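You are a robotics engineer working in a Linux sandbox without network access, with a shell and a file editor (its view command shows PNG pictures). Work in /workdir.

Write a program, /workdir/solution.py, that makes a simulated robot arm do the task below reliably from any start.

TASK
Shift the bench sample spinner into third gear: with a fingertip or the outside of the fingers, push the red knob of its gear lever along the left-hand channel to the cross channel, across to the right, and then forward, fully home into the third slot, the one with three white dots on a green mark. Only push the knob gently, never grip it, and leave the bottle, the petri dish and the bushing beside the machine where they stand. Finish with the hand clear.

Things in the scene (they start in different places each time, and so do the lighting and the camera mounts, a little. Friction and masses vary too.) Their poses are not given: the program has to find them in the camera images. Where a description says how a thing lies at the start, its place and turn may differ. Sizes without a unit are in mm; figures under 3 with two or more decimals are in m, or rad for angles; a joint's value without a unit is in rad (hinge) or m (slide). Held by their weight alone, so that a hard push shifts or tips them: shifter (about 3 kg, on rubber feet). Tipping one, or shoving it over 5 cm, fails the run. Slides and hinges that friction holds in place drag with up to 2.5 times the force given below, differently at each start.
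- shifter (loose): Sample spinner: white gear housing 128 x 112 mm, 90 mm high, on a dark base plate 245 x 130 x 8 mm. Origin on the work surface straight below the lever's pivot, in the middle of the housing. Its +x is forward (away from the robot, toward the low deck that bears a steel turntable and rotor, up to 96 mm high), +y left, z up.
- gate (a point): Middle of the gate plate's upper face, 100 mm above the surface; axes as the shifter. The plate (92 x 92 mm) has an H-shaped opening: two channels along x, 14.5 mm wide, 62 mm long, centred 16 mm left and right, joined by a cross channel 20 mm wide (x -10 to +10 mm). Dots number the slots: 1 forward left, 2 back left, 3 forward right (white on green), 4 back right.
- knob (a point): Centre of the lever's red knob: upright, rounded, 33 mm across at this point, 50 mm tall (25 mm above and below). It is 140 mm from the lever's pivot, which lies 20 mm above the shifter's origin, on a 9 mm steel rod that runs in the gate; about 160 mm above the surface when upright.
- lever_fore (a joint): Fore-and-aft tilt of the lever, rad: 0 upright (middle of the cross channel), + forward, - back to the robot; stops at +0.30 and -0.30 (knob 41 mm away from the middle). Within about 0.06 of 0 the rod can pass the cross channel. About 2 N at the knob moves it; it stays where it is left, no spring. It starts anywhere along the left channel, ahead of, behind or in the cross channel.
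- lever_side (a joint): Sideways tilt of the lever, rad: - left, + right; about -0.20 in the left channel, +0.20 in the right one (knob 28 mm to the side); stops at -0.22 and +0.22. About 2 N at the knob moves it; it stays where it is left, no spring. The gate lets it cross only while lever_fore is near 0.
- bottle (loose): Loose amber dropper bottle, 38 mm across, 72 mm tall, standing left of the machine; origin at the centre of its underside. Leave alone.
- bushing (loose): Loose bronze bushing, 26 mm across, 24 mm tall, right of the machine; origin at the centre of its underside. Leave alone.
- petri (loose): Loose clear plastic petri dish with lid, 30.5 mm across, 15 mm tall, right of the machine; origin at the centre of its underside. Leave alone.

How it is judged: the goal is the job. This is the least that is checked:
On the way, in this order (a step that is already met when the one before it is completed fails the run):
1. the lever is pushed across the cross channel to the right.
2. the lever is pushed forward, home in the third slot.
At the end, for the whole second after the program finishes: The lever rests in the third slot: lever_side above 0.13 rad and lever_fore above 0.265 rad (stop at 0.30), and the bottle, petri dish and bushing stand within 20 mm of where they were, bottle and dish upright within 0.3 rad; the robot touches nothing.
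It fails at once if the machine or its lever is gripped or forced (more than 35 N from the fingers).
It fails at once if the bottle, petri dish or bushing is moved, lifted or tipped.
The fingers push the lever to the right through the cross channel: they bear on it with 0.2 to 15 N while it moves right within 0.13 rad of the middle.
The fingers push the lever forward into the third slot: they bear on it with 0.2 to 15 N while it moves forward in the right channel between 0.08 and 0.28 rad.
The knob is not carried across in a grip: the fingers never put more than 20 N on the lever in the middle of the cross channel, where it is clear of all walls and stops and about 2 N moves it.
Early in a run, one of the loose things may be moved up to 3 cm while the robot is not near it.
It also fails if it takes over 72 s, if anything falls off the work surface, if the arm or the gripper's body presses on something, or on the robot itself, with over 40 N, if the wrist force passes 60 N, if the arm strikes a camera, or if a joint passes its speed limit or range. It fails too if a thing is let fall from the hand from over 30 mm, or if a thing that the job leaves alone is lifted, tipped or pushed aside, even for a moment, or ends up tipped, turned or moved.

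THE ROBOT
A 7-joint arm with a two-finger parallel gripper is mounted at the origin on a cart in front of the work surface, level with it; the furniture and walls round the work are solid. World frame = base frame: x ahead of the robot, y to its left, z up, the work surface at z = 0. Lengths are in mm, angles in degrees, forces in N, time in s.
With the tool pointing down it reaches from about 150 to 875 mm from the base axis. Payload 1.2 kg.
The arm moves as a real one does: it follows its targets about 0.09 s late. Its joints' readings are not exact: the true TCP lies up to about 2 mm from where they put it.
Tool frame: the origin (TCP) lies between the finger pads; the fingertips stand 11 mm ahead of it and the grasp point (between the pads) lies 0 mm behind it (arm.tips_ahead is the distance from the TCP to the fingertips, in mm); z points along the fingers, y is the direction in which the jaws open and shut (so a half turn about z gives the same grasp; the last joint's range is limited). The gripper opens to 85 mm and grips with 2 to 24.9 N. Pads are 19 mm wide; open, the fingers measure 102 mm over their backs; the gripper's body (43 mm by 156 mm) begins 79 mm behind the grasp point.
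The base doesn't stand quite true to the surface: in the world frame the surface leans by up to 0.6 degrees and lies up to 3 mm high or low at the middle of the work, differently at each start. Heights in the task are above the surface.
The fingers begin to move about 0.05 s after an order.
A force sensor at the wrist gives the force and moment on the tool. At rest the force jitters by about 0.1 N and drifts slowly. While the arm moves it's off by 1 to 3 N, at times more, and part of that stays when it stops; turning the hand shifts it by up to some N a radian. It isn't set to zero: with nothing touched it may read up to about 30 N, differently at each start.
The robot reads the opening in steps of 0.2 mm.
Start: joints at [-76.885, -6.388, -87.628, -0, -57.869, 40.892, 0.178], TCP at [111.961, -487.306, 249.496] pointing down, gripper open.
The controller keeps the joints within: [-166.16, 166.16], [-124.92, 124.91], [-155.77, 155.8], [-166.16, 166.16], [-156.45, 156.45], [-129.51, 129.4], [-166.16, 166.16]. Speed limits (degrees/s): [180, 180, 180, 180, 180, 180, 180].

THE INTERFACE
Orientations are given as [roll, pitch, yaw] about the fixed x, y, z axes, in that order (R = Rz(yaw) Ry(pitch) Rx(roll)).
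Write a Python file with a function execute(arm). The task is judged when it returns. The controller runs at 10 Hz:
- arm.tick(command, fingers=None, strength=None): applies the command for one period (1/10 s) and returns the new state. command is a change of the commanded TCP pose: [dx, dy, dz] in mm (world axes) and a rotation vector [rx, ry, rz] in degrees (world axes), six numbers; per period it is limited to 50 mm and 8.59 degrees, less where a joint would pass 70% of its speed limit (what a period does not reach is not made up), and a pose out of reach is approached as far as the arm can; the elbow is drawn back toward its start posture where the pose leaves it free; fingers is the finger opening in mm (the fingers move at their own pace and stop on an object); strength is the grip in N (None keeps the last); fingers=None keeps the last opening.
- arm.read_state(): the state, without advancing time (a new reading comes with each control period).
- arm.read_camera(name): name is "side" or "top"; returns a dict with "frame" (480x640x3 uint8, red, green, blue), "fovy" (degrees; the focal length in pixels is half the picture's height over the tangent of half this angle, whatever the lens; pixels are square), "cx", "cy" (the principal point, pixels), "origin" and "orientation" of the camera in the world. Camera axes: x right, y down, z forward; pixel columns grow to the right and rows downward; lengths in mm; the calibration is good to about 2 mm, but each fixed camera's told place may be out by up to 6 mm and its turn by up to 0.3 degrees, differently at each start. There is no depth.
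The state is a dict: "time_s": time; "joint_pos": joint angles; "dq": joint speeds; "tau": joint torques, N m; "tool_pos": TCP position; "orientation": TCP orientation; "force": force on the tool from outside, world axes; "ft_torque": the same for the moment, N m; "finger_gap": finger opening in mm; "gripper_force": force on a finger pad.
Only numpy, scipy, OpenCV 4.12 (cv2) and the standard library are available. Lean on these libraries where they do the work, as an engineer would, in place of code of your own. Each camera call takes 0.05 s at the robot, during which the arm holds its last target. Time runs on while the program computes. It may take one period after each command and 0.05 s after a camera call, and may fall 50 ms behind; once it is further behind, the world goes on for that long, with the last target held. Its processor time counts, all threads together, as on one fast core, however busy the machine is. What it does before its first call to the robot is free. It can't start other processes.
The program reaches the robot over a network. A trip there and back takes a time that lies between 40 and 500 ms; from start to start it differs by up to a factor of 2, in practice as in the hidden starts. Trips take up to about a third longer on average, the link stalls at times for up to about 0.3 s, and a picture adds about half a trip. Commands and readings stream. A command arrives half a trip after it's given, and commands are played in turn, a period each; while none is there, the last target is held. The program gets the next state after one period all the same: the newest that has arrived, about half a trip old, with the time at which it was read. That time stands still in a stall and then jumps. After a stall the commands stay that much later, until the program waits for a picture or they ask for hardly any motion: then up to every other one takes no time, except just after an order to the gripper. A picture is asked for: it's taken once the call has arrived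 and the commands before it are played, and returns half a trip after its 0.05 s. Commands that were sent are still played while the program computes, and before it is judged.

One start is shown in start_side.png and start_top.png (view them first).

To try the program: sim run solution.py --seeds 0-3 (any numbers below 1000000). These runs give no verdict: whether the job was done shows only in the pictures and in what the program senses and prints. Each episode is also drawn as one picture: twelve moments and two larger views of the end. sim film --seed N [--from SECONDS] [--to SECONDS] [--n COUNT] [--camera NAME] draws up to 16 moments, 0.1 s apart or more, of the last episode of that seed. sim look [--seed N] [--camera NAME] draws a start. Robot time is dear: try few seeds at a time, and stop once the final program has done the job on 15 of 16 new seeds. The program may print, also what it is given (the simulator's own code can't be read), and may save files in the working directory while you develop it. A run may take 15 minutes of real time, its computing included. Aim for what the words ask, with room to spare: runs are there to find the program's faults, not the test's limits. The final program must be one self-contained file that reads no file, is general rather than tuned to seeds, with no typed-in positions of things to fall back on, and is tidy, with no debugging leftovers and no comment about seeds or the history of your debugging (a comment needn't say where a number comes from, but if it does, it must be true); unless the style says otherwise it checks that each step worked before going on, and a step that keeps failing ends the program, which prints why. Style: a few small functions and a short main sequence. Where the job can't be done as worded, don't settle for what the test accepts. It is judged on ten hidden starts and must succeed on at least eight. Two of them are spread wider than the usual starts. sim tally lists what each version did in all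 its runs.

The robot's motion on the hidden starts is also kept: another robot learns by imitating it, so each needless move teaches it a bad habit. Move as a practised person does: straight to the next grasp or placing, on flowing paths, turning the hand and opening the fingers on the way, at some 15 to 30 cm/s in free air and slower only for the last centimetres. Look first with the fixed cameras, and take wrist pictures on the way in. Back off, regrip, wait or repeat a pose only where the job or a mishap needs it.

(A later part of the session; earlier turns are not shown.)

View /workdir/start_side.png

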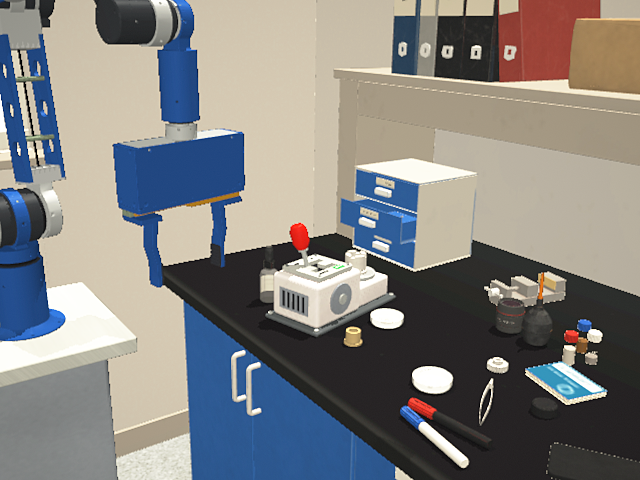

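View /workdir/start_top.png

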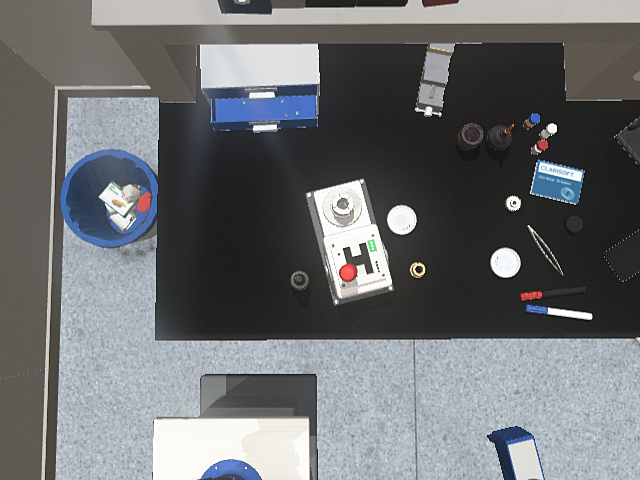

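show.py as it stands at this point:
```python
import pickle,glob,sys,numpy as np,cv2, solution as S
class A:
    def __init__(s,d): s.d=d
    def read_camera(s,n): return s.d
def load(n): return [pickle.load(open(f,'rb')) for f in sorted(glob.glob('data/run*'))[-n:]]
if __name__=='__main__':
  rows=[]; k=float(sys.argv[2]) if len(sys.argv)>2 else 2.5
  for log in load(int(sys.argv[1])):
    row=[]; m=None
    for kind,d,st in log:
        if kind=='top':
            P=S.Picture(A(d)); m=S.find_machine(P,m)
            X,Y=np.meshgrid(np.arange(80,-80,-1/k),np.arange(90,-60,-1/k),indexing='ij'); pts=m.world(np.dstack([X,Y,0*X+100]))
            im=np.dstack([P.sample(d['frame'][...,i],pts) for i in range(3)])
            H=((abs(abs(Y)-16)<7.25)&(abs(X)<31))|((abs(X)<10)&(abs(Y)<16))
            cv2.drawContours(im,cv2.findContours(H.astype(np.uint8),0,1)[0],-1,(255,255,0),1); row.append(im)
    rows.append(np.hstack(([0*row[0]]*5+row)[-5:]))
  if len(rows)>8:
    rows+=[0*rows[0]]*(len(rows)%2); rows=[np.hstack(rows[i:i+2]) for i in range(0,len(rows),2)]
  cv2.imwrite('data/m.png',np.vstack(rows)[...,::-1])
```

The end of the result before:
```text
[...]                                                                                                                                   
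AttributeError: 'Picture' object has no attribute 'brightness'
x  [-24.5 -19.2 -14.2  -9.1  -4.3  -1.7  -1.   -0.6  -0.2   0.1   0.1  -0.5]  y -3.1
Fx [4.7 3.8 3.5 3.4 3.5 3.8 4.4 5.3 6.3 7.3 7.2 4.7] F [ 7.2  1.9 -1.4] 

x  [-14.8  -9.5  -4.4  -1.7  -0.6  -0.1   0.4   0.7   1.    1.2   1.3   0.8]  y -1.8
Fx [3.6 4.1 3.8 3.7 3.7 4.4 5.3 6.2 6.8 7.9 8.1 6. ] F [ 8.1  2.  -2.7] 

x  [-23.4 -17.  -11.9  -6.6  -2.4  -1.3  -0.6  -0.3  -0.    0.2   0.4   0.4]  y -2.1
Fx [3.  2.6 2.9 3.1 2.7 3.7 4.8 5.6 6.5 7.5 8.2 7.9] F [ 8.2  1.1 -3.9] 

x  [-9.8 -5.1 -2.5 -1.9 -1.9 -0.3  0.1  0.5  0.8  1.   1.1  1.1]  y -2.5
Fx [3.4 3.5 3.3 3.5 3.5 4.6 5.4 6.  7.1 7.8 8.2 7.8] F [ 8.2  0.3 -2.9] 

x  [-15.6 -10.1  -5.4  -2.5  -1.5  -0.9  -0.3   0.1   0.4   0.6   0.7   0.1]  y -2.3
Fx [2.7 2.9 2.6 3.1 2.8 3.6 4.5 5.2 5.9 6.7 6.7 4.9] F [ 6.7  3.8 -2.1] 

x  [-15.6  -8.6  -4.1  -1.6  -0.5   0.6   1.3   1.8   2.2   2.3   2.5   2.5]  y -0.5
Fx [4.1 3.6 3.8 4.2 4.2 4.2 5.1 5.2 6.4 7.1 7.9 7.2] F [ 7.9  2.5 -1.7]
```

```bash
cd /workdir; cat > dev_moved.py <<'E'
exec(open('/workdir/dev.py').read())
plain=Spy.read_camera
def shifted(s,n):
    d=plain(s,n)
    if not hasattr(s,'seen'):
        s.seen=1
        class A:
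            def read_camera(_,n): return d
        P=sol.Picture(A()); m=sol.find_machine(P); k=sol.find_knob(P,m)
        move=m.axes@([np.sign(k[0])*27,13,0] if abs(k[0])>5 else [0,30,0])
        print('machine seems to move by',move)
        return dict(d,origin=d['origin']-move)
    return d
Spy.read_camera=shifted
E
sim run dev_moved.py --seeds 102,105,126 | grep -v -e pkl; cat > t10.py <<'E'
from show import *
from scipy.spatial.transform import Rotation
np.set_printoptions(precision=0,suppress=True,linewidth=250)
pts=np.array([[x,s*y,z] for x in (-9.5,0,9.5) for s in(-1,1) for z in np.arange(-70,11.1,3) for y in (0,4,np.interp(z,[-70,-32,-12,11],[14,14.5,9,9]))])
for log in load(int(sys.argv[1])):
    tops=[i for i,e in enumerate(log) if e[0]=='top']
    P=S.Picture(A(log[tops[1]][1])); m=S.find_machine(S.Picture(A(log[tops[0]][1]))); st=log[tops[1]][2]
    off=S.find_tip_offset(P,st['tool_pos'],Rotation.from_euler('xyz',st['orientation'],degrees=True))
    K=[S.find_knob(S.Picture(A(log[i][1])),m) for i in [tops[0]]+tops[:1]+tops[2:]]
    def gap(st,k):
        p=m.local(st['tool_pos']+off+Rotation.from_euler('xyz',st['orientation'],degrees=True).apply(pts))-k
        a=S.unit(k-[0,0,20]); return np.linalg.norm(p-np.clip(p@a,-10,10)[:,None]*a,axis=1).min()-16.5
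    print('transit min %.0f'%min(gap(e[2],K[0]) for e in log[tops[0]:tops[1]]))
    for j in range(1,len(tops)-1):
        seg=[e[2] for e in log[tops[j]:tops[j+1]]]; g=np.array([gap(s,K[j]) for s in seg]); g2=np.array([gap(s,K[j+1]) for s in seg])
        print('  in',g[:np.argmax(g<0)+1],'out',g2[len(g2)-np.argmax(g2[::-1]<1.5)-1:],'maxF %.1f'%max(np.linalg.norm(s['force']-seg[0]['force']) for s in seg))
E
python3 t10.py 9
```

```bash
cd /workdir; ls -t pics | grep film | head -12
```

```text
seed 102: ran (14.63 s)
  peaks (forces smoothed over 0.04 s; joint_speed as a share of its limit): {'wrist_N': 9.25, 'joint_speed': 0.32}
  printed:
    machine seems to move by [29.18121874  6.81589854  0.        ]
    Pushed to the cross channel: knob at x = -0.4 mm, y = 29.3 mm.
    Pushed across to the right: knob at x = 0.2 mm, y = -27.3 mm.
    Pushed into the third slot: knob at x = 42.2 mm, y = -27.3 mm.
    The lever is home in third gear.
seed 105: ran (11.49 s)
  peaks (forces smoothed over 0.04 s; joint_speed as a share of its limit): {'wrist_N': 7.51, 'joint_speed': 0.34}
  printed:
    machine seems to move by [ 0.17102029 29.99951253  0.        ]
    Pushed across to the right: knob at x = -3.2 mm, y = -27.5 mm.
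    Pushed into the third slot: knob at x = 41.9 mm, y = -27.4 mm.
    The lever is home in third gear.
seed 126: ran (14.32 s)
  peaks (forces smoothed over 0.04 s; joint_speed as a share of its limit): {'wrist_N': 8.15, 'joint_speed': 0.29}
  printed:
    machine seems to move by [-29.58388775  -4.77426284   0.        ]
    Pushed to the cross channel: knob at x = -1.0 mm, y = 28.0 mm.
    Pushed across to the right: knob at x = -2.0 mm, y = -28.1 mm.
    Pushed into the third slot: knob at x = 42.2 mm, y = -28.8 mm.
    The lever is home in third gear.
seed 102 drawn, picture: /workdir/pics/film_23_102.png
seed 105 drawn, picture: /workdir/pics/film_23_105.png
seed 126 drawn, picture: /workdir/pics/film_23_126.png
3 run
transit min 64
  in [63. 63. 63. 62. 60. 52. 40. 28. 18. 11.  4. -2.] out [1. 4. 9.] maxF 4.6
  in [17. 17. 17. 17. 15. 12. 13. 13. 13. 13. 10.  3. -1.] out [ 1. 10. 20. 29. 42. 53. 61. 65.] maxF 7.6
transit min 44
  in [43. 43. 42. 41. 38. 29. 19. 14. 13.  9.  5. -1.] out [ 1.  6. 13. 18. 17. 17. 18. 17.] maxF 5.9
  in [14. 13. 13. 13.  7. -0.] out [-0.  3. 10.] maxF 5.1
  in [14. 15. 15. 15. 13. 12. 14. 15. 12. 11.  7.  1. -2.] out [ 1.  7. 17. 25. 39. 51. 59. 63.] maxF 8.8
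transit min 44
  in [42. 42. 42. 41. 37. 30. 20. 14. 13. 10.  6. -0.] out [ 1.  6. 10. 15. 18. 15. 15. 15.] maxF 5.2
  in [13. 12. 13. 12.  5. -2.] out [ 0.  2.  6. 14.] maxF 3.8
  in [17. 16. 15. 14. 13. 14. 14. 13. 12. 11. 11. 11.  3. -1.] out [-1.  2. 12. 20. 30. 42. 54.] maxF 9.1
transit min 39
  in [37. 37. 37. 36. 33. 27. 20. 16. 15. 14.  8.  2. -1.] out [ 0.  4.  9. 12. 14. 15. 15. 17. 16.] maxF 5.6
  in [15. 15. 15. 12. 11.  8.  1. -2.] out [1.] maxF 7.6
  in [14. 14. 13. 14. 12. 11. 13. 17. 18. 17. 11.  5. -0.] out [-1.  2. 11. 19. 30. 42. 53. 60.] maxF 8.7
transit min 39
  in [37. 37. 37. 36. 33. 26. 18. 15. 14. 10.  5. -0.] out [ 1.  7. 12. 14. 19. 17. 15. 16. 16.] maxF 4.0
  in [15. 14. 13. 12.  5. -1.] out [1. 4. 8.] maxF 8.0
  in [16. 16. 15. 15. 13. 13. 15. 15. 14. 14. 10.  3. -0.] out [ 1. 10. 16. 26. 37. 48. 57. 62.] maxF 8.0
transit min 34
  in [32. 32. 33. 33. 32. 24. 17. 13. 12.  8.  2. -2.] out [ 1.  6. 11. 16. 18. 18. 17. 18. 18.] maxF 5.2
  in [17. 16. 15. 10.  4. -1.] out [-0.  3.  9.] maxF 5.5
  in [13. 14. 14. 13. 11. 12. 16. 16. 14. 10.  5.  1. -2.] out [ 0.  8. 15. 27. 39. 50. 58. 63.] maxF 8.4
transit min 44
  in [43. 43. 43. 43. 42. 38. 33. 25. 18. 13.  7.  1. -4.] out [-0.  2.  7.] maxF 6.1
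  in [13. 13. 14. 14. 12. 12. 15. 15. 14. 12.  9.  2. -1.] out [-1.  2. 11. 17. 27. 38. 50. 58. 62.] maxF 6.9
transit min 24
  in [23. 23. 23. 23. 21. 18. 14. 12. 14. 11.  8.  1. -3.] out [-1.  2.  7. 12. 16. 19. 18. 16. 15.] maxF 5.3
  in [14. 14. 14. 11.  4. -1.] out [-1.  2.  8.] maxF 6.1
  in [14. 14. 15. 15. 13. 12. 15. 15. 13. 12.  8.  2. -1.] out [-0.  4. 14. 22. 34. 47. 56.] maxF 9.2
transit min 22
  in [20. 20. 19. 19. 17. 16. 16. 16. 15. 15. 13.  7.  3. -1.] out [-0.  3.  9. 12. 14. 15. 15. 17. 16.] maxF 5.9
  in [14. 13. 12. 10.  5. -1.] out [0. 3. 8.] maxF 7.2
  in [14. 14. 14. 14. 13. 12. 14. 17. 18. 16. 11.  5. -1.] out [ 1.  9. 17. 27. 38. 49. 58. 63.] maxF 8.9
```

```text
film_23_126.png
film_23_105.png
film_23_102.png
film_20_138.png
film_20_131.png
film_20_130.png
film_20_126.png
film_20_104.png
film_20_101.png
film_14_105.png
film_14_104.png
film_14_103.png
```

```bash
cd /workdir; python3 - <<'E'
from show import *
np.set_printoptions(precision=1,suppress=True,linewidth=250)
for log in load(9):
    tops=[i for i,e in enumerate(log) if e[0]=='top']; m=S.find_machine(S.Picture(A(log[tops[1]][1])))
    seg=[e[2] for e in log[tops[-3]:tops[-2]]]; F=np.array([(s['force']-seg[0]['force'])@m.axes for s in seg])
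    print('Fy',F[4:,1],'maxFz %.1f'%abs(F[:,2]).max())
E
cat solution.py
```

View /workdir/pics/film_20_130.png

```text
Fy [ 0.1 -0.6 -0.7  0.1  0.1  0.3 -0.1  1.9  3.7  3.7  2.9  2.8  3.   2.4  2.3  1.9  2.2  1.9  2.   1.9  1.7 -0.6 -0.4 -0.6] maxFz 2.5
Fy [-0.7  0.3  4.2  4.6  4.   3.8  2.5  3.3  3.   3.   2.8  2.5  2.5  2.7  2.4  0.  -0.4 -0.4] maxFz 3.3
Fy [-1.   2.   2.6  2.3  2.6  1.9  2.1  2.1  1.8  2.2  1.3  1.7  1.7  1.6  0.8 -0.3  0.3 -0.2] maxFz 2.5
Fy [ 0.6  1.5  0.8  3.6  5.6  5.3  6.   5.5  5.1  4.8  4.3  4.8  4.4  3.9  3.8  4.1  4.2  3.6  3.1 -0.1] maxFz 4.5
Fy [ 0.3  3.5  5.1  5.2  5.2  5.5  5.9  4.6  4.4  4.3  4.6  4.   4.   4.   3.9  1.4 -0.5 -0.9] maxFz 5.0
Fy [ 0.3  2.8  4.4  4.2  3.6  3.9  3.5  3.4  3.4  2.8  3.   2.9  2.8  2.9  2.6  1.  -0.6  0.1] maxFz 4.1
Fy [-0.1 -0.2 -0.4 -0.3 -0.2 -0.8  0.2 -0.2  2.3  5.2  4.9  5.7  5.1  5.1  5.5  4.9  4.3  4.   4.1  4.4  4.4  4.   1.3 -0.9 -0.2] maxFz 2.6
Fy [ 0.1 -0.1  4.5  4.5  5.2  4.6  4.9  4.3  3.8  3.7  3.7  3.5  3.2  3.5  3.3  0.7  0.2 -0.6] maxFz 4.1
Fy [-0.4  2.   5.9  5.8  5.6  5.6  4.6  5.   5.   4.4  3.4  4.4  3.9  4.   4.1  3.8  1.5 -0.2  0.1] maxFz 4.1
"""Shift the sample spinner into third gear by pushing its knob with the closed fingers.

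The hand leans to the machine's left of the top camera's line of sight, so that one picture
shows gate, knob and fingertip together and the camera's mounting error cancels out.
Units: mm, s, N. Machine frame: x forward, y left, z up, origin below the lever's pivot.
"""
from collections import Counter, namedtuple

import cv2
import numpy as np
from scipy.interpolate import BSpline
from scipy.ndimage import map_coordinates
from scipy.optimize import least_squares
from scipy.spatial.transform import Rotation

# The machine. Lever positions are those of the knob's centre.
GATE_Z, PIVOT_Z, LEVER, KNOB_RADIUS = 100.0, 20.0, 140.0, 17.0
GREEN_MARK = np.array([21.0, -33.0, 0.0])
RIGHT_CHANNEL_Y, FORWARD_STOP_X = -28.5, 41.0
FORWARD, LEFT, UP = np.eye(3)

# The closed fingers in the tool frame, whose x points to the machine's left and y forward.
TIP_EDGE = np.array([-9.5, 0.0, 11.0])
FINGER_BACK = 8.8
LEAN = np.radians(22)

PERIOD, ACCELERATION = 0.1, 500.0
TRAVEL_SPEED, NEAR_SPEED, PUSH_SPEED, CREEP_SPEED = 280.0, 160.0, 55.0, 12.0
CLEARANCE, HOVER_HEIGHT, LEAVE_HEIGHT = 15.0, 65.0, 90.0
STOP_FORCE, JAM_FORCE = 2.5, 11.0
TRIES = 3

Stroke = namedtuple("Stroke", "name direction goal to_stop")


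class Failure(Exception):
    """The job cannot go on."""


def unit(vector):
    return vector / np.linalg.norm(vector)


def knob_at(x, y):
    return np.array([x, y, PIVOT_Z + np.sqrt(LEVER**2 - x**2 - y**2)])


class Machine:
    """The spinner's place and turn on the bench."""

    def __init__(self, pose):
        self.pose = pose
        self.origin = np.array([pose[0], pose[1], 0.0])
        self.axes = Rotation.from_euler("z", pose[2]).as_matrix()

    def world(self, points):
        return points @ self.axes.T + self.origin

    def local(self, points):
        return (points - self.origin) @ self.axes


class Picture:
    """A picture from the top camera: its projection and the colours that matter."""

    def __init__(self, arm):
        shot = arm.read_camera("top")
        red, green, blue = cv2.split(shot["frame"].astype(np.float32))
        low, high = cv2.erode(green, np.ones((5, 5))), cv2.dilate(green, np.ones((5, 5)))
        self.contrast = (2 * green - low - high) / (high - low + 20)  # alike in light and shadow
        self.red = np.uint8((red > 1.1 * green + 14) & (red - green > 1.5 * abs(green - blue)))
        self.green = np.uint8(green > np.maximum(red, blue) + 25)
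        self.blueness = np.maximum(blue - 1.1 * np.maximum(red, green), 0)
        self.covered = cv2.dilate(self.red | (blue > 1.25 * np.maximum(red, green) + 8), np.ones((5, 5)))
        self.origin = np.asarray(shot["origin"], float)
        self.axes = Rotation.from_euler("xyz", shot["orientation"], degrees=True).as_matrix()
        self.focal = len(red) / 2 / np.tan(np.radians(shot["fovy"]) / 2)
        self.centre = np.array([shot["cx"], shot["cy"]])

    def point(self, pixel, z):
        """The world point at height z that is seen at a pixel."""
        ray = self.axes @ [*((pixel - self.centre) / self.focal), 1.0]
        return self.origin + ray * (z - self.origin[2]) / ray[2]

    def sample(self, image, points):
        """The image's values where the world points are seen."""
        local = (points - self.origin) @ self.axes
        pixels = self.centre + self.focal * local[..., :2] / local[..., 2:]
        return map_coordinates(image, np.moveaxis(pixels, -1, 0)[::-1], order=1, mode="nearest")


def blob_centres(mask, min_area):
    """Centres of the mask's blobs, largest first."""
    mask = cv2.morphologyEx(mask, cv2.MORPH_CLOSE, np.ones((3, 3)))
    _, _, stats, centres = cv2.connectedComponentsWithStats(mask)
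    areas = stats[1:, cv2.CC_STAT_AREA]
    return [centres[1 + i] for i in np.argsort(-areas) if areas[i] >= min_area]


def gate_model():
    """Points along the rim of the H-shaped opening and their contrast: -1 inside, +1 outside."""
    x, y = np.mgrid[-36:36:1.5, -28.5:29:1.5]
    depth = np.maximum(np.minimum(7.25 - abs(abs(y) - 16), 31 - abs(x)),
                       np.minimum(10 - abs(x), 16 - abs(y)))
    rim = abs(depth) < 3
    return np.column_stack([x[rim], y[rim], np.full(rim.sum(), GATE_Z)]), -np.tanh(depth[rim] / 1.5)


def fingertip_model():
    """The closed fingertips from above in 0.5 mm cells, and the cell at the middle of their edge."""
    out, across = np.mgrid[-16:8.1:0.5, -16:16.1:0.5]
    back = FINGER_BACK + 0.55 * np.maximum(-out - 10, 0)
    depth = np.minimum(np.minimum(abs(across) - 3, back - abs(across)), -out)
    return cv2.GaussianBlur(np.float32(np.clip(0.5 + 2 * depth, 0, 1)), (0, 0), 1.6), (32, 32)


GATE_POINTS, GATE_SHADE = gate_model()
TIP_SHADE, TIP_CELL = fingertip_model()


def fit_gate(picture, guesses):
    """Refine the best of the guessed poses on the H-shaped opening; return (match, machine)."""
    def seen(image, pose):
        return picture.sample(image, Machine(pose).world(GATE_POINTS))

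    def match(pose):
        clear = seen(picture.covered, pose) == 0
        agreement = (seen(picture.contrast, pose) * GATE_SHADE)[clear].sum()
        return agreement / max((GATE_SHADE[clear]**2).sum(), 0.3 * (GATE_SHADE**2).sum())

    guess = max(guesses, key=match)
    clear = seen(picture.covered, guess) == 0
    fit = least_squares(lambda pose: clear * (seen(picture.contrast, pose) - GATE_SHADE), guess,
                        x_scale=[1, 1, 0.03], loss="soft_l1", f_scale=0.5, xtol=1e-5, max_nfev=20)
    return match(fit.x), Machine(fit.x)


def find_machine(picture, last=None):
    """Find the gate where it last was or, failing a good match there, beside a green mark."""
    best = fit_gate(picture, [last.pose]) if last else (0, None)
    for pixel in blob_centres(picture.green, 15):
        if best[0] > 0.7:
            break
        mark = picture.point(pixel, GATE_Z)
        guesses = [[*(mark - Machine([0, 0, yaw]).world(GREEN_MARK))[:2], yaw]
                   for yaw in np.radians(np.arange(-180, 180, 5))]
        best = max(best, fit_gate(picture, guesses), key=lambda fit: fit[0])
    match, machine = best
    if match < 0.55:
        raise Failure("the spinner's gate is not in the top camera's picture")
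    # The hand hides part of the gate, so the earlier fit stands unless the machine has moved.
    return last if last and np.linalg.norm(machine.origin - last.origin) < 2 else machine


def find_knob(picture, machine):
    """The knob's centre in the machine frame."""
    for pixel in blob_centres(picture.red, 100):
        x, y, _ = machine.local(picture.point(pixel, PIVOT_Z + LEVER))
        if np.hypot(x, y) < 70:
            return machine.local(picture.point(pixel, knob_at(x, y)[2]))
    raise Failure("the red knob is not visible over the gate")


def find_tip_offset(picture, position, rotation):
    """How far the fingertip is seen from where the arm reports it."""
    tip = position + rotation.apply(TIP_EDGE)
    across = rotation.apply([0, 1, 0])
    out = unit(np.cross(tip - picture.origin, across))
    steps = np.arange(-40, 40.1, 0.5)
    patch = picture.sample(picture.blueness, tip + steps[:, None, None] * out + steps[:, None] * across)
    blue = cv2.matchTemplate(patch, TIP_SHADE, cv2.TM_CCORR) > 8 * TIP_SHADE.sum()
    _, match, _, (column, row) = cv2.minMaxLoc(blue * cv2.matchTemplate(patch, TIP_SHADE, cv2.TM_CCOEFF_NORMED))
    if match < 0.7:
        raise Failure("the fingertip is not visible beside the knob")
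    return steps[row + TIP_CELL[0]] * out + steps[column + TIP_CELL[1]] * across


def leaning_rotation(picture, machine):
    """Jaws along the channels, hand leaning left of the camera's line of sight."""
    sight = unit(machine.world(knob_at(0, 0)) - picture.origin)
    jaw = unit(np.cross(sight, machine.axes @ LEFT))
    along = Rotation.from_rotvec(-LEAN * jaw).apply(sight)
    return Rotation.from_matrix(np.column_stack([np.cross(jaw, along), jaw, along]))


def curve(*points):
    """A smooth curve from the first point to the last that rounds off the ones between."""
    degree = min(2, len(points) - 1)
    knots = np.r_[[0] * degree, np.linspace(0, 1, len(points) - degree + 1), [1] * degree]
    return BSpline(knots, np.array(points), degree)(np.linspace(0, 1, 120))


def corner_speeds(points):
    """The speed at each point of a curve at which its bend takes up the acceleration allowed."""
    first = np.gradient(points, axis=0)
    bend = np.linalg.norm(np.cross(first, np.gradient(first, axis=0)), axis=1)
    return np.sqrt(ACCELERATION * np.linalg.norm(first, axis=1)**3 / (bend + 1e-12))


def timed(legs, end_speed=0.0):
    """One point per period along the (curve, top speed) legs, with limited acceleration."""
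    path = np.vstack([legs[0][0][:1]] + [points[1:] for points, _ in legs])
    limit = np.concatenate([[0]] + [np.minimum(top, corner_speeds(points))[1:] for points, top in legs])
    limit[-1] = end_speed
    s = np.r_[0, np.cumsum(np.linalg.norm(np.diff(path, axis=0), axis=1))]
    speed = np.sqrt(np.min(limit**2 + 2 * ACCELERATION * abs(s[:, None] - s), axis=1))
    t = np.r_[0, np.cumsum(2 * np.diff(s) / (speed[1:] + speed[:-1] + 1e-9))]
    times = np.linspace(0, t[-1], int(t[-1] / PERIOD) + 2)[1:]
    return np.column_stack([np.interp(times, t, column) for column in path.T])


class Hand:
    """The closed gripper, steered in the world as the top camera sees it."""

    def __init__(self, arm):
        self.arm = arm
        self.state = arm.read_state()
        self.offset = np.zeros(3)
        self.target = self.position()
        self.rotation = Rotation.from_euler("xyz", self.state["orientation"], degrees=True)

    def position(self):
        return self.state["tool_pos"] + self.offset

    def locate(self, picture):
        """Line the arm's readings up with the fingertip in a picture just taken."""
        self.state = self.arm.read_state()
        rotation = Rotation.from_euler("xyz", self.state["orientation"], degrees=True)
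        self.offset = find_tip_offset(picture, self.state["tool_pos"], rotation)
        self.target = self.position()

    def step(self, target, turn=np.zeros(3)):
        self.state = self.arm.tick([*(target - self.target), *np.degrees(turn)], fingers=0, strength=15)
        self.target = target
        self.rotation = Rotation.from_rotvec(turn) * self.rotation

    def glide(self, via, speed, rotation=None):
        """Move through free air, turning the hand on the way, and come to rest."""
        turn = np.zeros(3) if rotation is None else (rotation * self.rotation.inv()).as_rotvec()
        points = timed([(curve(self.target, *via), speed)])
        shares = np.diff(np.cos(np.linspace(np.pi, 0, len(points) + 1))) / 2
        for point, share in zip(points, shares):
            self.step(point, share * turn)
        self.step(self.target)

    def push(self, via, end, to_stop):
        """Swing in along via and push on to end, or to the stop felt there; a jam ends the push."""
        direction = unit(end - via[-1])
        rest = self.state["force"]
        drags = []
        for point in timed([(curve(self.target, *via), NEAR_SPEED),
                            (curve(via[-1], end - 2 * direction), PUSH_SPEED)], CREEP_SPEED):
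            self.step(point)
            drags.append((rest - self.state["force"]) @ direction)
            if np.linalg.norm(rest - self.state["force"]) > JAM_FORCE:
                return
        # The arm yields under load, so the target creeps past the end until the hand is there.
        for lead in np.minimum(CREEP_SPEED * PERIOD * np.arange(1, 13) - 2, 7 if to_stop else 3):
            self.step(end + lead * direction)
            progress = (self.position() - end) @ direction
            force = (rest - self.state["force"]) @ direction
            stop_felt = progress > -2.5 and force > np.median(drags[-4:]) + STOP_FORCE
            if force > JAM_FORCE or (stop_felt if to_stop else progress > -1.5):
                return


def next_stroke(knob):
    """The push that the lever needs next; None once it is home in the third slot."""
    x, y, _ = knob
    if y < -20 and x > FORWARD_STOP_X - 3:
        return None
    if y < -25 or (y < -20 and x > 12):
        return Stroke("into the third slot", FORWARD, knob_at(FORWARD_STOP_X, y), True)
    if abs(x) < 5:
        return Stroke("across to the right", -LEFT, knob_at(x, RIGHT_CHANNEL_Y), False)
    return Stroke("to the cross channel", -np.sign(x) * FORWARD, knob_at(0, y), False)


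def beside(machine, rotation, knob, direction, gap):
    """Where the TCP is when the fingers stand a gap short of pushing the knob in a direction.

    The back of a finger pushes along the channels, the edge of the fingertips across them.
    The touched side of the knob rises as the lever tilts away, and the fingers rise with it.
    """
    rise = KNOB_RADIUS * (knob @ direction) / LEVER
    touch = machine.world(knob - (KNOB_RADIUS + gap) * direction + rise * UP)
    if direction[0]:
        return touch - 4 * UP - rotation.apply([0, FINGER_BACK * direction[0], 0])
    return touch - rotation.apply(TIP_EDGE)


def above(point, rotation, height):
    return point - rotation.apply([0, 0, height])


def approach(hand, picture, machine, knob):
    """Fly to above the first push, closing the fingers and turning the hand on the way."""
    rotation = leaning_rotation(picture, machine)
    ready = beside(machine, rotation, knob, next_stroke(knob).direction, CLEARANCE)
    hover = above(ready, rotation, HOVER_HEIGHT)
    hand.glide([hover + 40 * UP, hover], TRAVEL_SPEED, rotation)


def make_stroke(hand, machine, knob, stroke):
    """Push the knob, then go where the next push starts or, after the last, up and clear."""
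    def place(centre, gap, direction=stroke.direction):
        return beside(machine, hand.rotation, centre, direction, gap)

    def corner(centre):
        return place(centre, CLEARANCE) + (KNOB_RADIUS + FINGER_BACK + CLEARANCE) * machine.axes @ LEFT

    ready = place(knob, CLEARANCE)
    if hand.target[2] > ready[2] + HOVER_HEIGHT / 2:
        via = [above(ready, hand.rotation, 0.8 * HOVER_HEIGHT), ready]
    else:
        via = [corner(knob), ready] if stroke.direction[0] else []
    hand.push(via + [place(knob, 4)], place(stroke.goal, 0), stroke.to_stop)

    via = [hand.target - gap * machine.axes @ stroke.direction for gap in (5, CLEARANCE + 2)]
    if stroke.to_stop:
        via += [above(via[-1], hand.rotation, LEAVE_HEIGHT)]
    elif stroke.direction[0]:
        via += [corner(stroke.goal), place(stroke.goal, CLEARANCE, -LEFT)]
    hand.glide(via, NEAR_SPEED)


def shift_to_third(arm):
    hand = Hand(arm)
    picture = Picture(arm)
    machine = find_machine(picture)
    knob = find_knob(picture, machine)
    approach(hand, picture, machine, knob)

    picture = Picture(arm)
    hand.locate(picture)
    machine = find_machine(picture, machine)  # it may have been moved meanwhile

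    tries = Counter()
    while stroke := next_stroke(knob):
        tries[stroke.name] += 1
        if tries[stroke.name] > TRIES:
            raise Failure(f"the lever will not go {stroke.name}")
        make_stroke(hand, machine, knob, stroke)
        picture = Picture(arm)
        machine = find_machine(picture, machine)
        knob = find_knob(picture, machine)
        print(f"Pushed {stroke.name}: knob at x = {knob[0]:.1f} mm, y = {knob[1]:.1f} mm.")


def execute(arm):
    try:
        shift_to_third(arm)
        print("The lever is home in third gear.")
    except Failure as reason:
        print(f"Stopped: {reason}.")
```

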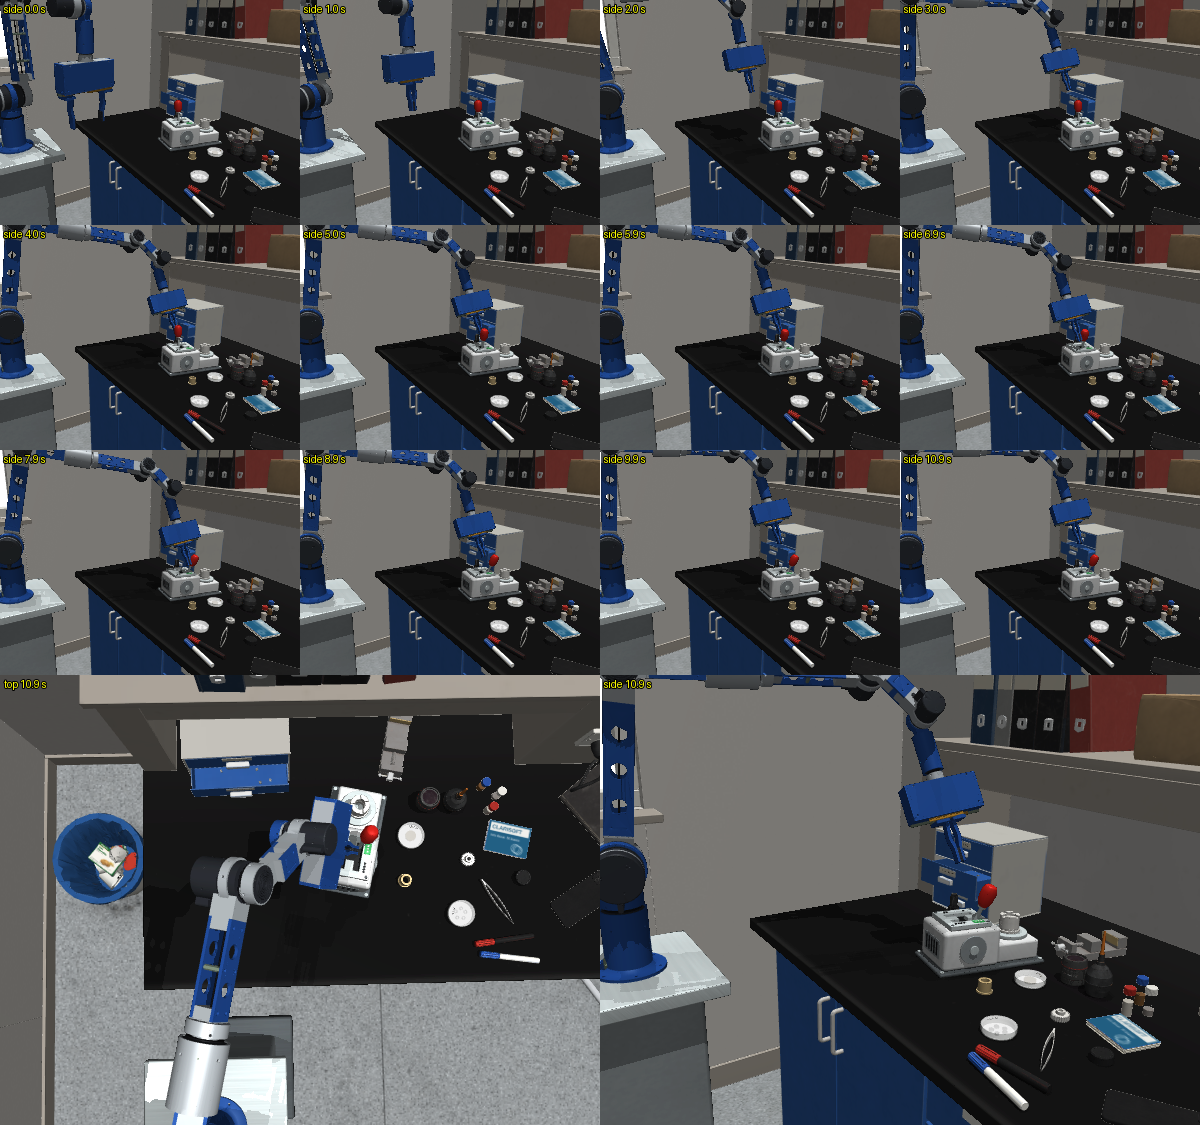

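```bash
cd /workdir; sim run solution.py --seeds 5000-5007
```

```text
seed 5000: ran (13.5 s)
  peaks (forces smoothed over 0.04 s; joint_speed as a share of its limit): {'wrist_N': 7.47, 'joint_speed': 0.28}
  printed:
    Pushed to the cross channel: knob at x = -0.2 mm, y = 28.4 mm.
    Pushed across to the right: knob at x = -0.4 mm, y = -27.9 mm.
    Pushed into the third slot: knob at x = 41.5 mm, y = -26.2 mm.
    The lever is home in third gear.
seed 5001: ran (14.27 s)
  peaks (forces smoothed over 0.04 s; joint_speed as a share of its limit): {'wrist_N': 6.7, 'joint_speed': 0.3}
  printed:
    Pushed to the cross channel: knob at x = -2.7 mm, y = 28.1 mm.
    Pushed across to the right: knob at x = -2.8 mm, y = -26.9 mm.
    Pushed into the third slot: knob at x = 41.4 mm, y = -26.8 mm.
    The lever is home in third gear.
seed 5002: ran (13.41 s)
  peaks (forces smoothed over 0.04 s; joint_speed as a share of its limit): {'wrist_N': 6.96, 'joint_speed': 0.38}
  printed:
    Pushed to the cross channel: knob at x = 2.3 mm, y = 27.8 mm.
    Pushed across to the right: knob at x = 2.0 mm, y = -29.1 mm.
    Pushed into the third slot: knob at x = 41.8 mm, y = -28.7 mm.
    The lever is home in third gear.
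seed 5003: ran (12.57 s)
  peaks (forces smoothed over 0.04 s; joint_speed as a share of its limit): {'wrist_N': 7.26, 'joint_speed': 0.44}
  printed:
    Pushed to the cross channel: knob at x = 0.4 mm, y = 28.9 mm.
    Pushed across to the right: knob at x = 0.0 mm, y = -29.3 mm.
    Pushed into the third slot: knob at x = 42.3 mm, y = -29.4 mm.
    The lever is home in third gear.
seed 5004: ran (13.5 s)
  peaks (forces smoothed over 0.04 s; joint_speed as a share of its limit): {'wrist_N': 8.02, 'joint_speed': 0.31}
  printed:
    Pushed to the cross channel: knob at x = -1.5 mm, y = 28.3 mm.
    Pushed across to the right: knob at x = -2.1 mm, y = -26.3 mm.
    Pushed into the third slot: knob at x = 41.5 mm, y = -26.5 mm.
    The lever is home in third gear.
seed 5005: ran (14.39 s)
  peaks (forces smoothed over 0.04 s; joint_speed as a share of its limit): {'wrist_N': 6.98, 'joint_speed': 0.3}
  printed:
    Pushed to the cross channel: knob at x = -0.9 mm, y = 27.3 mm.
    Pushed across to the right: knob at x = -1.2 mm, y = -28.5 mm.
    Pushed into the third slot: knob at x = 42.3 mm, y = -28.3 mm.
    The lever is home in third gear.
seed 5006: ran (13.51 s)
  peaks (forces smoothed over 0.04 s; joint_speed as a share of its limit): {'wrist_N': 7.51, 'joint_speed': 0.33}
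  printed:
    Pushed to the cross channel: knob at x = -1.0 mm, y = 27.4 mm.
    Pushed across to the right: knob at x = -0.7 mm, y = -26.1 mm.
    Pushed into the third slot: knob at x = 41.8 mm, y = -25.7 mm.
    The lever is home in third gear.
seed 5007: ran (13.92 s)
  peaks (forces smoothed over 0.04 s; joint_speed as a share of its limit): {'wrist_N': 6.56, 'joint_speed': 0.27}
  printed:
    Pushed to the cross channel: knob at x = 0.3 mm, y = 28.8 mm.
    Pushed across to the right: knob at x = 0.0 mm, y = -28.2 mm.
    Pushed into the third slot: knob at x = 42.1 mm, y = -27.8 mm.
    The lever is home in third gear.
seed 5000 drawn, picture: /workdir/pics/film_31_5000.png
seed 5001 drawn, picture: /workdir/pics/film_31_5001.png
seed 5002 drawn, picture: /workdir/pics/film_31_5002.png
seed 5003 drawn, picture: /workdir/pics/film_31_5003.png
seed 5004 drawn, picture: /workdir/pics/film_31_5004.png
seed 5005 drawn, picture: /workdir/pics/film_31_5005.png
seed 5006 drawn, picture: /workdir/pics/film_31_5006.png
seed 5007 drawn, picture: /workdir/pics/film_31_5007.png
8 run
```

```bash
cd /workdir; sim run solution.py --seeds 5008-5015 | grep -v drawn; sim tally; python3 - <<'E'
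import cv2,glob,numpy as np
fs=[sorted(glob.glob(f'/workdir/pics/film_*_{s}.png'))[-1] for s in range(5000,5016)]
T=[]
for s,f in zip(range(5000,5016),fs):
    im=cv2.imread(f); end=im[675:,:600][90:340,130:470]
    T.append(cv2.putText(cv2.resize(end,None,fx=1.4,fy=1.4,interpolation=cv2.INTER_CUBIC),str(s),(5,20),0,.7,(0,255,255),2))
cv2.imwrite('/workdir/data/m.png',np.vstack([np.hstack(T[i:i+4]) for i in range(0,16,4)]))
T=[]
for f in fs:
    im=cv2.imread(f); a=cv2.resize(im[0:225,0:300],(600,450),interpolation=cv2.INTER_CUBIC); b=im[675:1125,600:]
    T.append(np.hstack([a[170:370,190:460],b[170:370,190:460]]))
cv2.imwrite('/workdir/data/m2.png',np.vstack([np.hstack(T[i:i+2]) for i in range(0,16,2)]))
E
```

View /workdir/data/m.png

View /workdir/data/m2.png

```text
seed 5008: ran (13.59 s)
  peaks (forces smoothed over 0.04 s; joint_speed as a share of its limit): {'wrist_N': 6.45, 'joint_speed': 0.3}
  printed:
    Pushed to the cross channel: knob at x = -3.5 mm, y = 27.8 mm.
    Pushed across to the right: knob at x = -3.5 mm, y = -26.9 mm.
    Pushed into the third slot: knob at x = 41.8 mm, y = -27.0 mm.
    The lever is home in third gear.
seed 5009: ran (13.62 s)
  peaks (forces smoothed over 0.04 s; joint_speed as a share of its limit): {'wrist_N': 8.03, 'joint_speed': 0.38}
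  printed:
    Pushed to the cross channel: knob at x = 0.9 mm, y = 28.6 mm.
    Pushed across to the right: knob at x = 0.9 mm, y = -28.5 mm.
    Pushed into the third slot: knob at x = 42.0 mm, y = -25.9 mm.
    The lever is home in third gear.
seed 5010: ran (14.15 s)
  peaks (forces smoothed over 0.04 s; joint_speed as a share of its limit): {'wrist_N': 7.14, 'joint_speed': 0.32}
  printed:
    Pushed to the cross channel: knob at x = -1.4 mm, y = 29.1 mm.
    Pushed across to the right: knob at x = -1.8 mm, y = -29.2 mm.
    Pushed into the third slot: knob at x = 42.1 mm, y = -29.0 mm.
    The lever is home in third gear.
seed 5011: ran (13.78 s)
  peaks (forces smoothed over 0.04 s; joint_speed as a share of its limit): {'wrist_N': 6.72, 'joint_speed': 0.35}
  printed:
    Pushed to the cross channel: knob at x = -0.4 mm, y = 28.1 mm.
    Pushed across to the right: knob at x = 0.0 mm, y = -27.6 mm.
    Pushed into the third slot: knob at x = 42.1 mm, y = -27.2 mm.
    The lever is home in third gear.
seed 5012: ran (13.07 s)
  peaks (forces smoothed over 0.04 s; joint_speed as a share of its limit): {'wrist_N': 7.57, 'joint_speed': 0.42}
  printed:
    Pushed to the cross channel: knob at x = 0.8 mm, y = 27.9 mm.
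    Pushed across to the right: knob at x = 0.9 mm, y = -26.5 mm.
    Pushed into the third slot: knob at x = 41.9 mm, y = -26.6 mm.
    The lever is home in third gear.
seed 5013: ran (13.91 s)
  peaks (forces smoothed over 0.04 s; joint_speed as a share of its limit): {'wrist_N': 12.07, 'joint_speed': 0.39}
  printed:
    Pushed to the cross channel: knob at x = 0.7 mm, y = 27.4 mm.
    Pushed across to the right: knob at x = 0.9 mm, y = -27.7 mm.
    Pushed into the third slot: knob at x = 41.1 mm, y = -27.6 mm.
    The lever is home in third gear.
seed 5014: ran (11.1 s)
  peaks (forces smoothed over 0.04 s; joint_speed as a share of its limit): {'wrist_N': 6.81, 'joint_speed': 0.37}
  printed:
    Pushed across to the right: knob at x = -1.6 mm, y = -28.7 mm.
    Pushed into the third slot: knob at x = 42.2 mm, y = -27.9 mm.
    The lever is home in third gear.
seed 5015: ran (13.97 s)
  peaks (forces smoothed over 0.04 s; joint_speed as a share of its limit): {'wrist_N': 6.46, 'joint_speed': 0.28}
  printed:
    Pushed to the cross channel: knob at x = -2.2 mm, y = 28.2 mm.
    Pushed across to the right: knob at x = -2.5 mm, y = -29.3 mm.
    Pushed into the third slot: knob at x = 41.6 mm, y = -29.0 mm.
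    The lever is home in third gear.
8 run
version 1, capture.py: 4 runs, on seeds 0-3; peak wrist force 0 N, highest fall 0 mm, largest shift of a thing to be left alone 0 mm
version 2, dev.py: 16 runs, on seeds 0-1,100-105,126,130-131,138; peak wrist force 10 N, highest fall 0 mm, largest shift of a thing to be left alone 0 mm
version 3, dev_moved.py: 3 runs, on seeds 102,105,126; peak wrist force 9 N, highest fall 0 mm, largest shift of a thing to be left alone 0 mm
version 4, solution.py as it stands: 16 runs, on seeds 5000-5015; peak wrist force 12 N, highest fall 0 mm, largest shift of a thing to be left alone 0 mm
```

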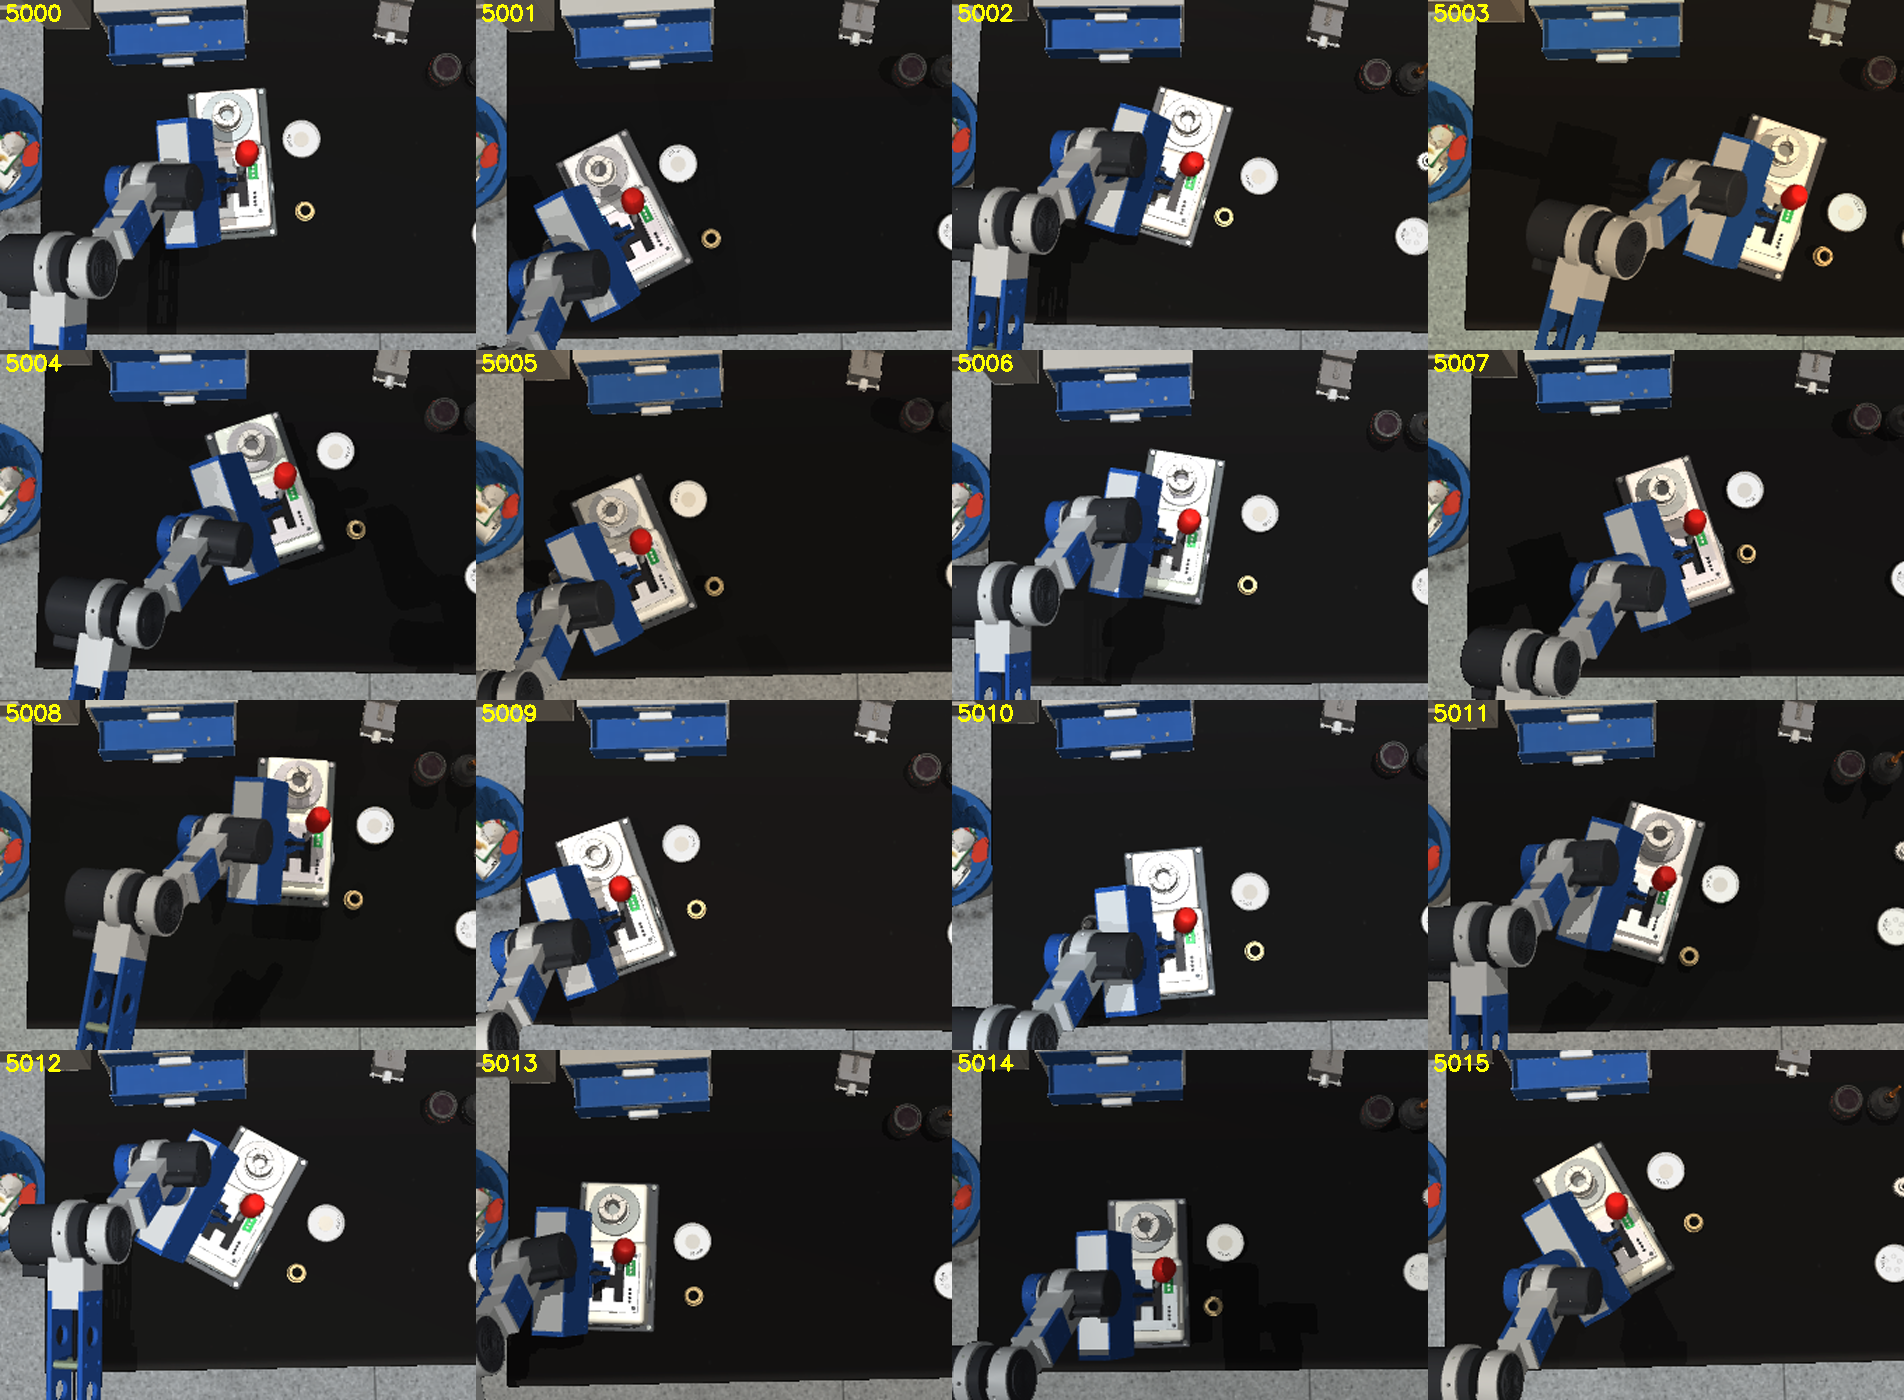

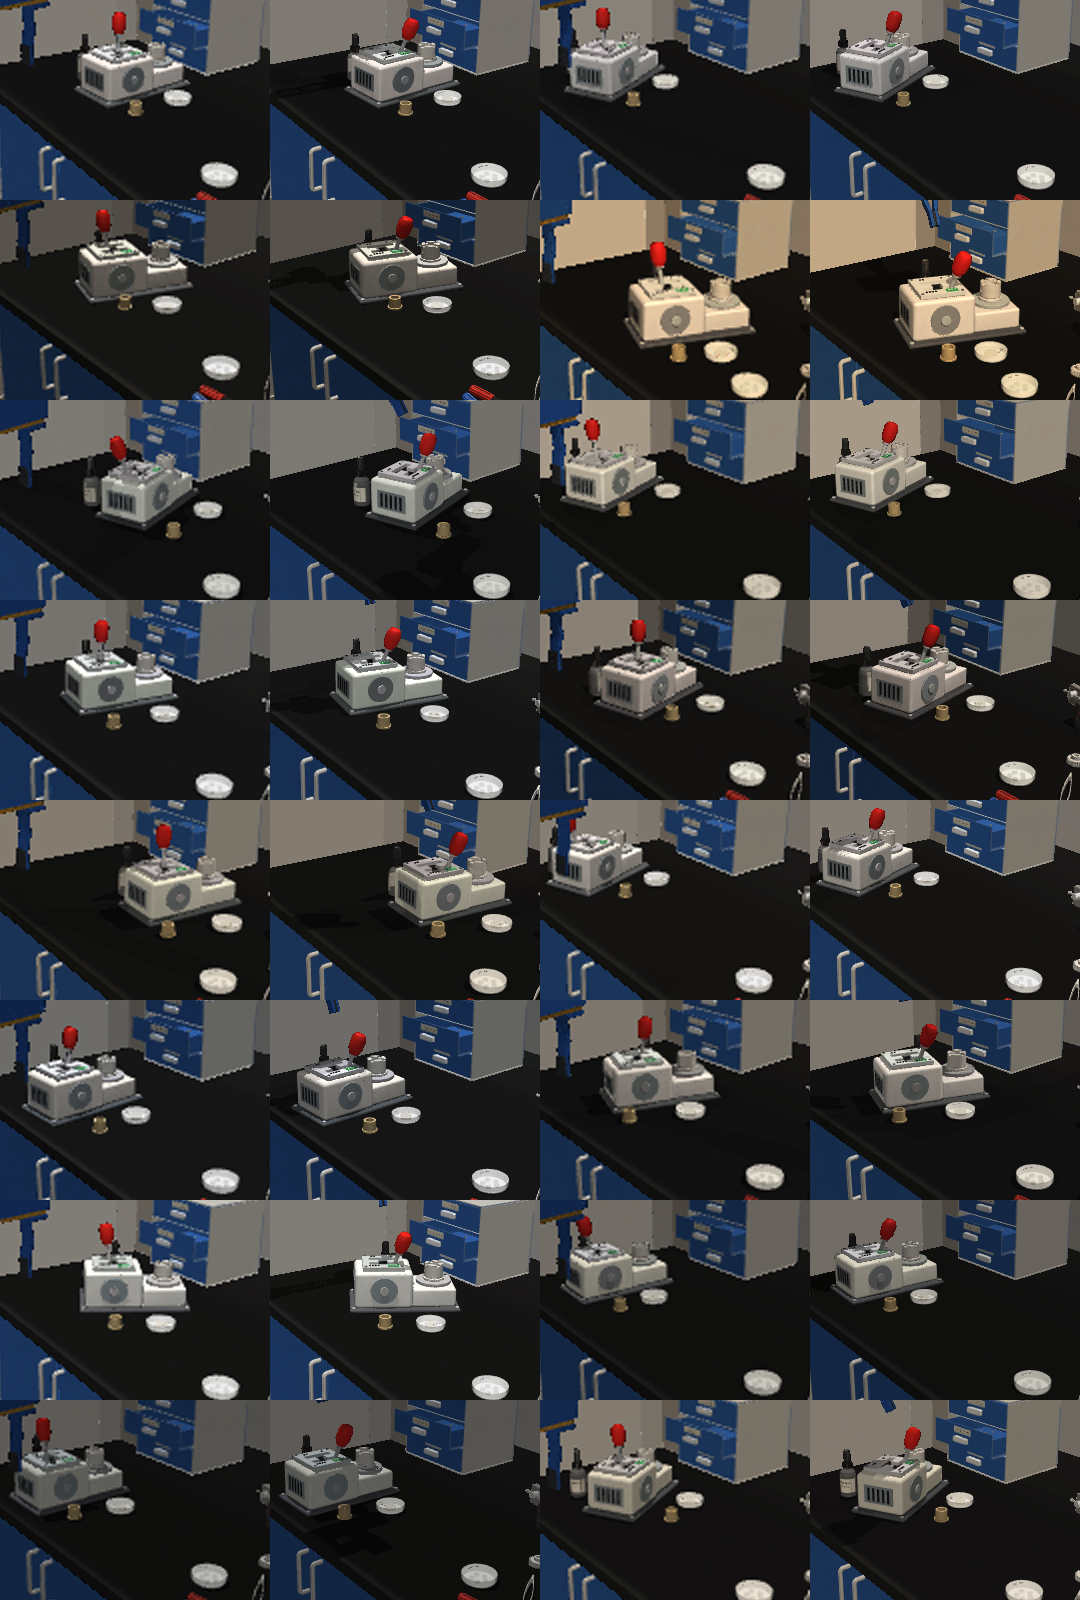

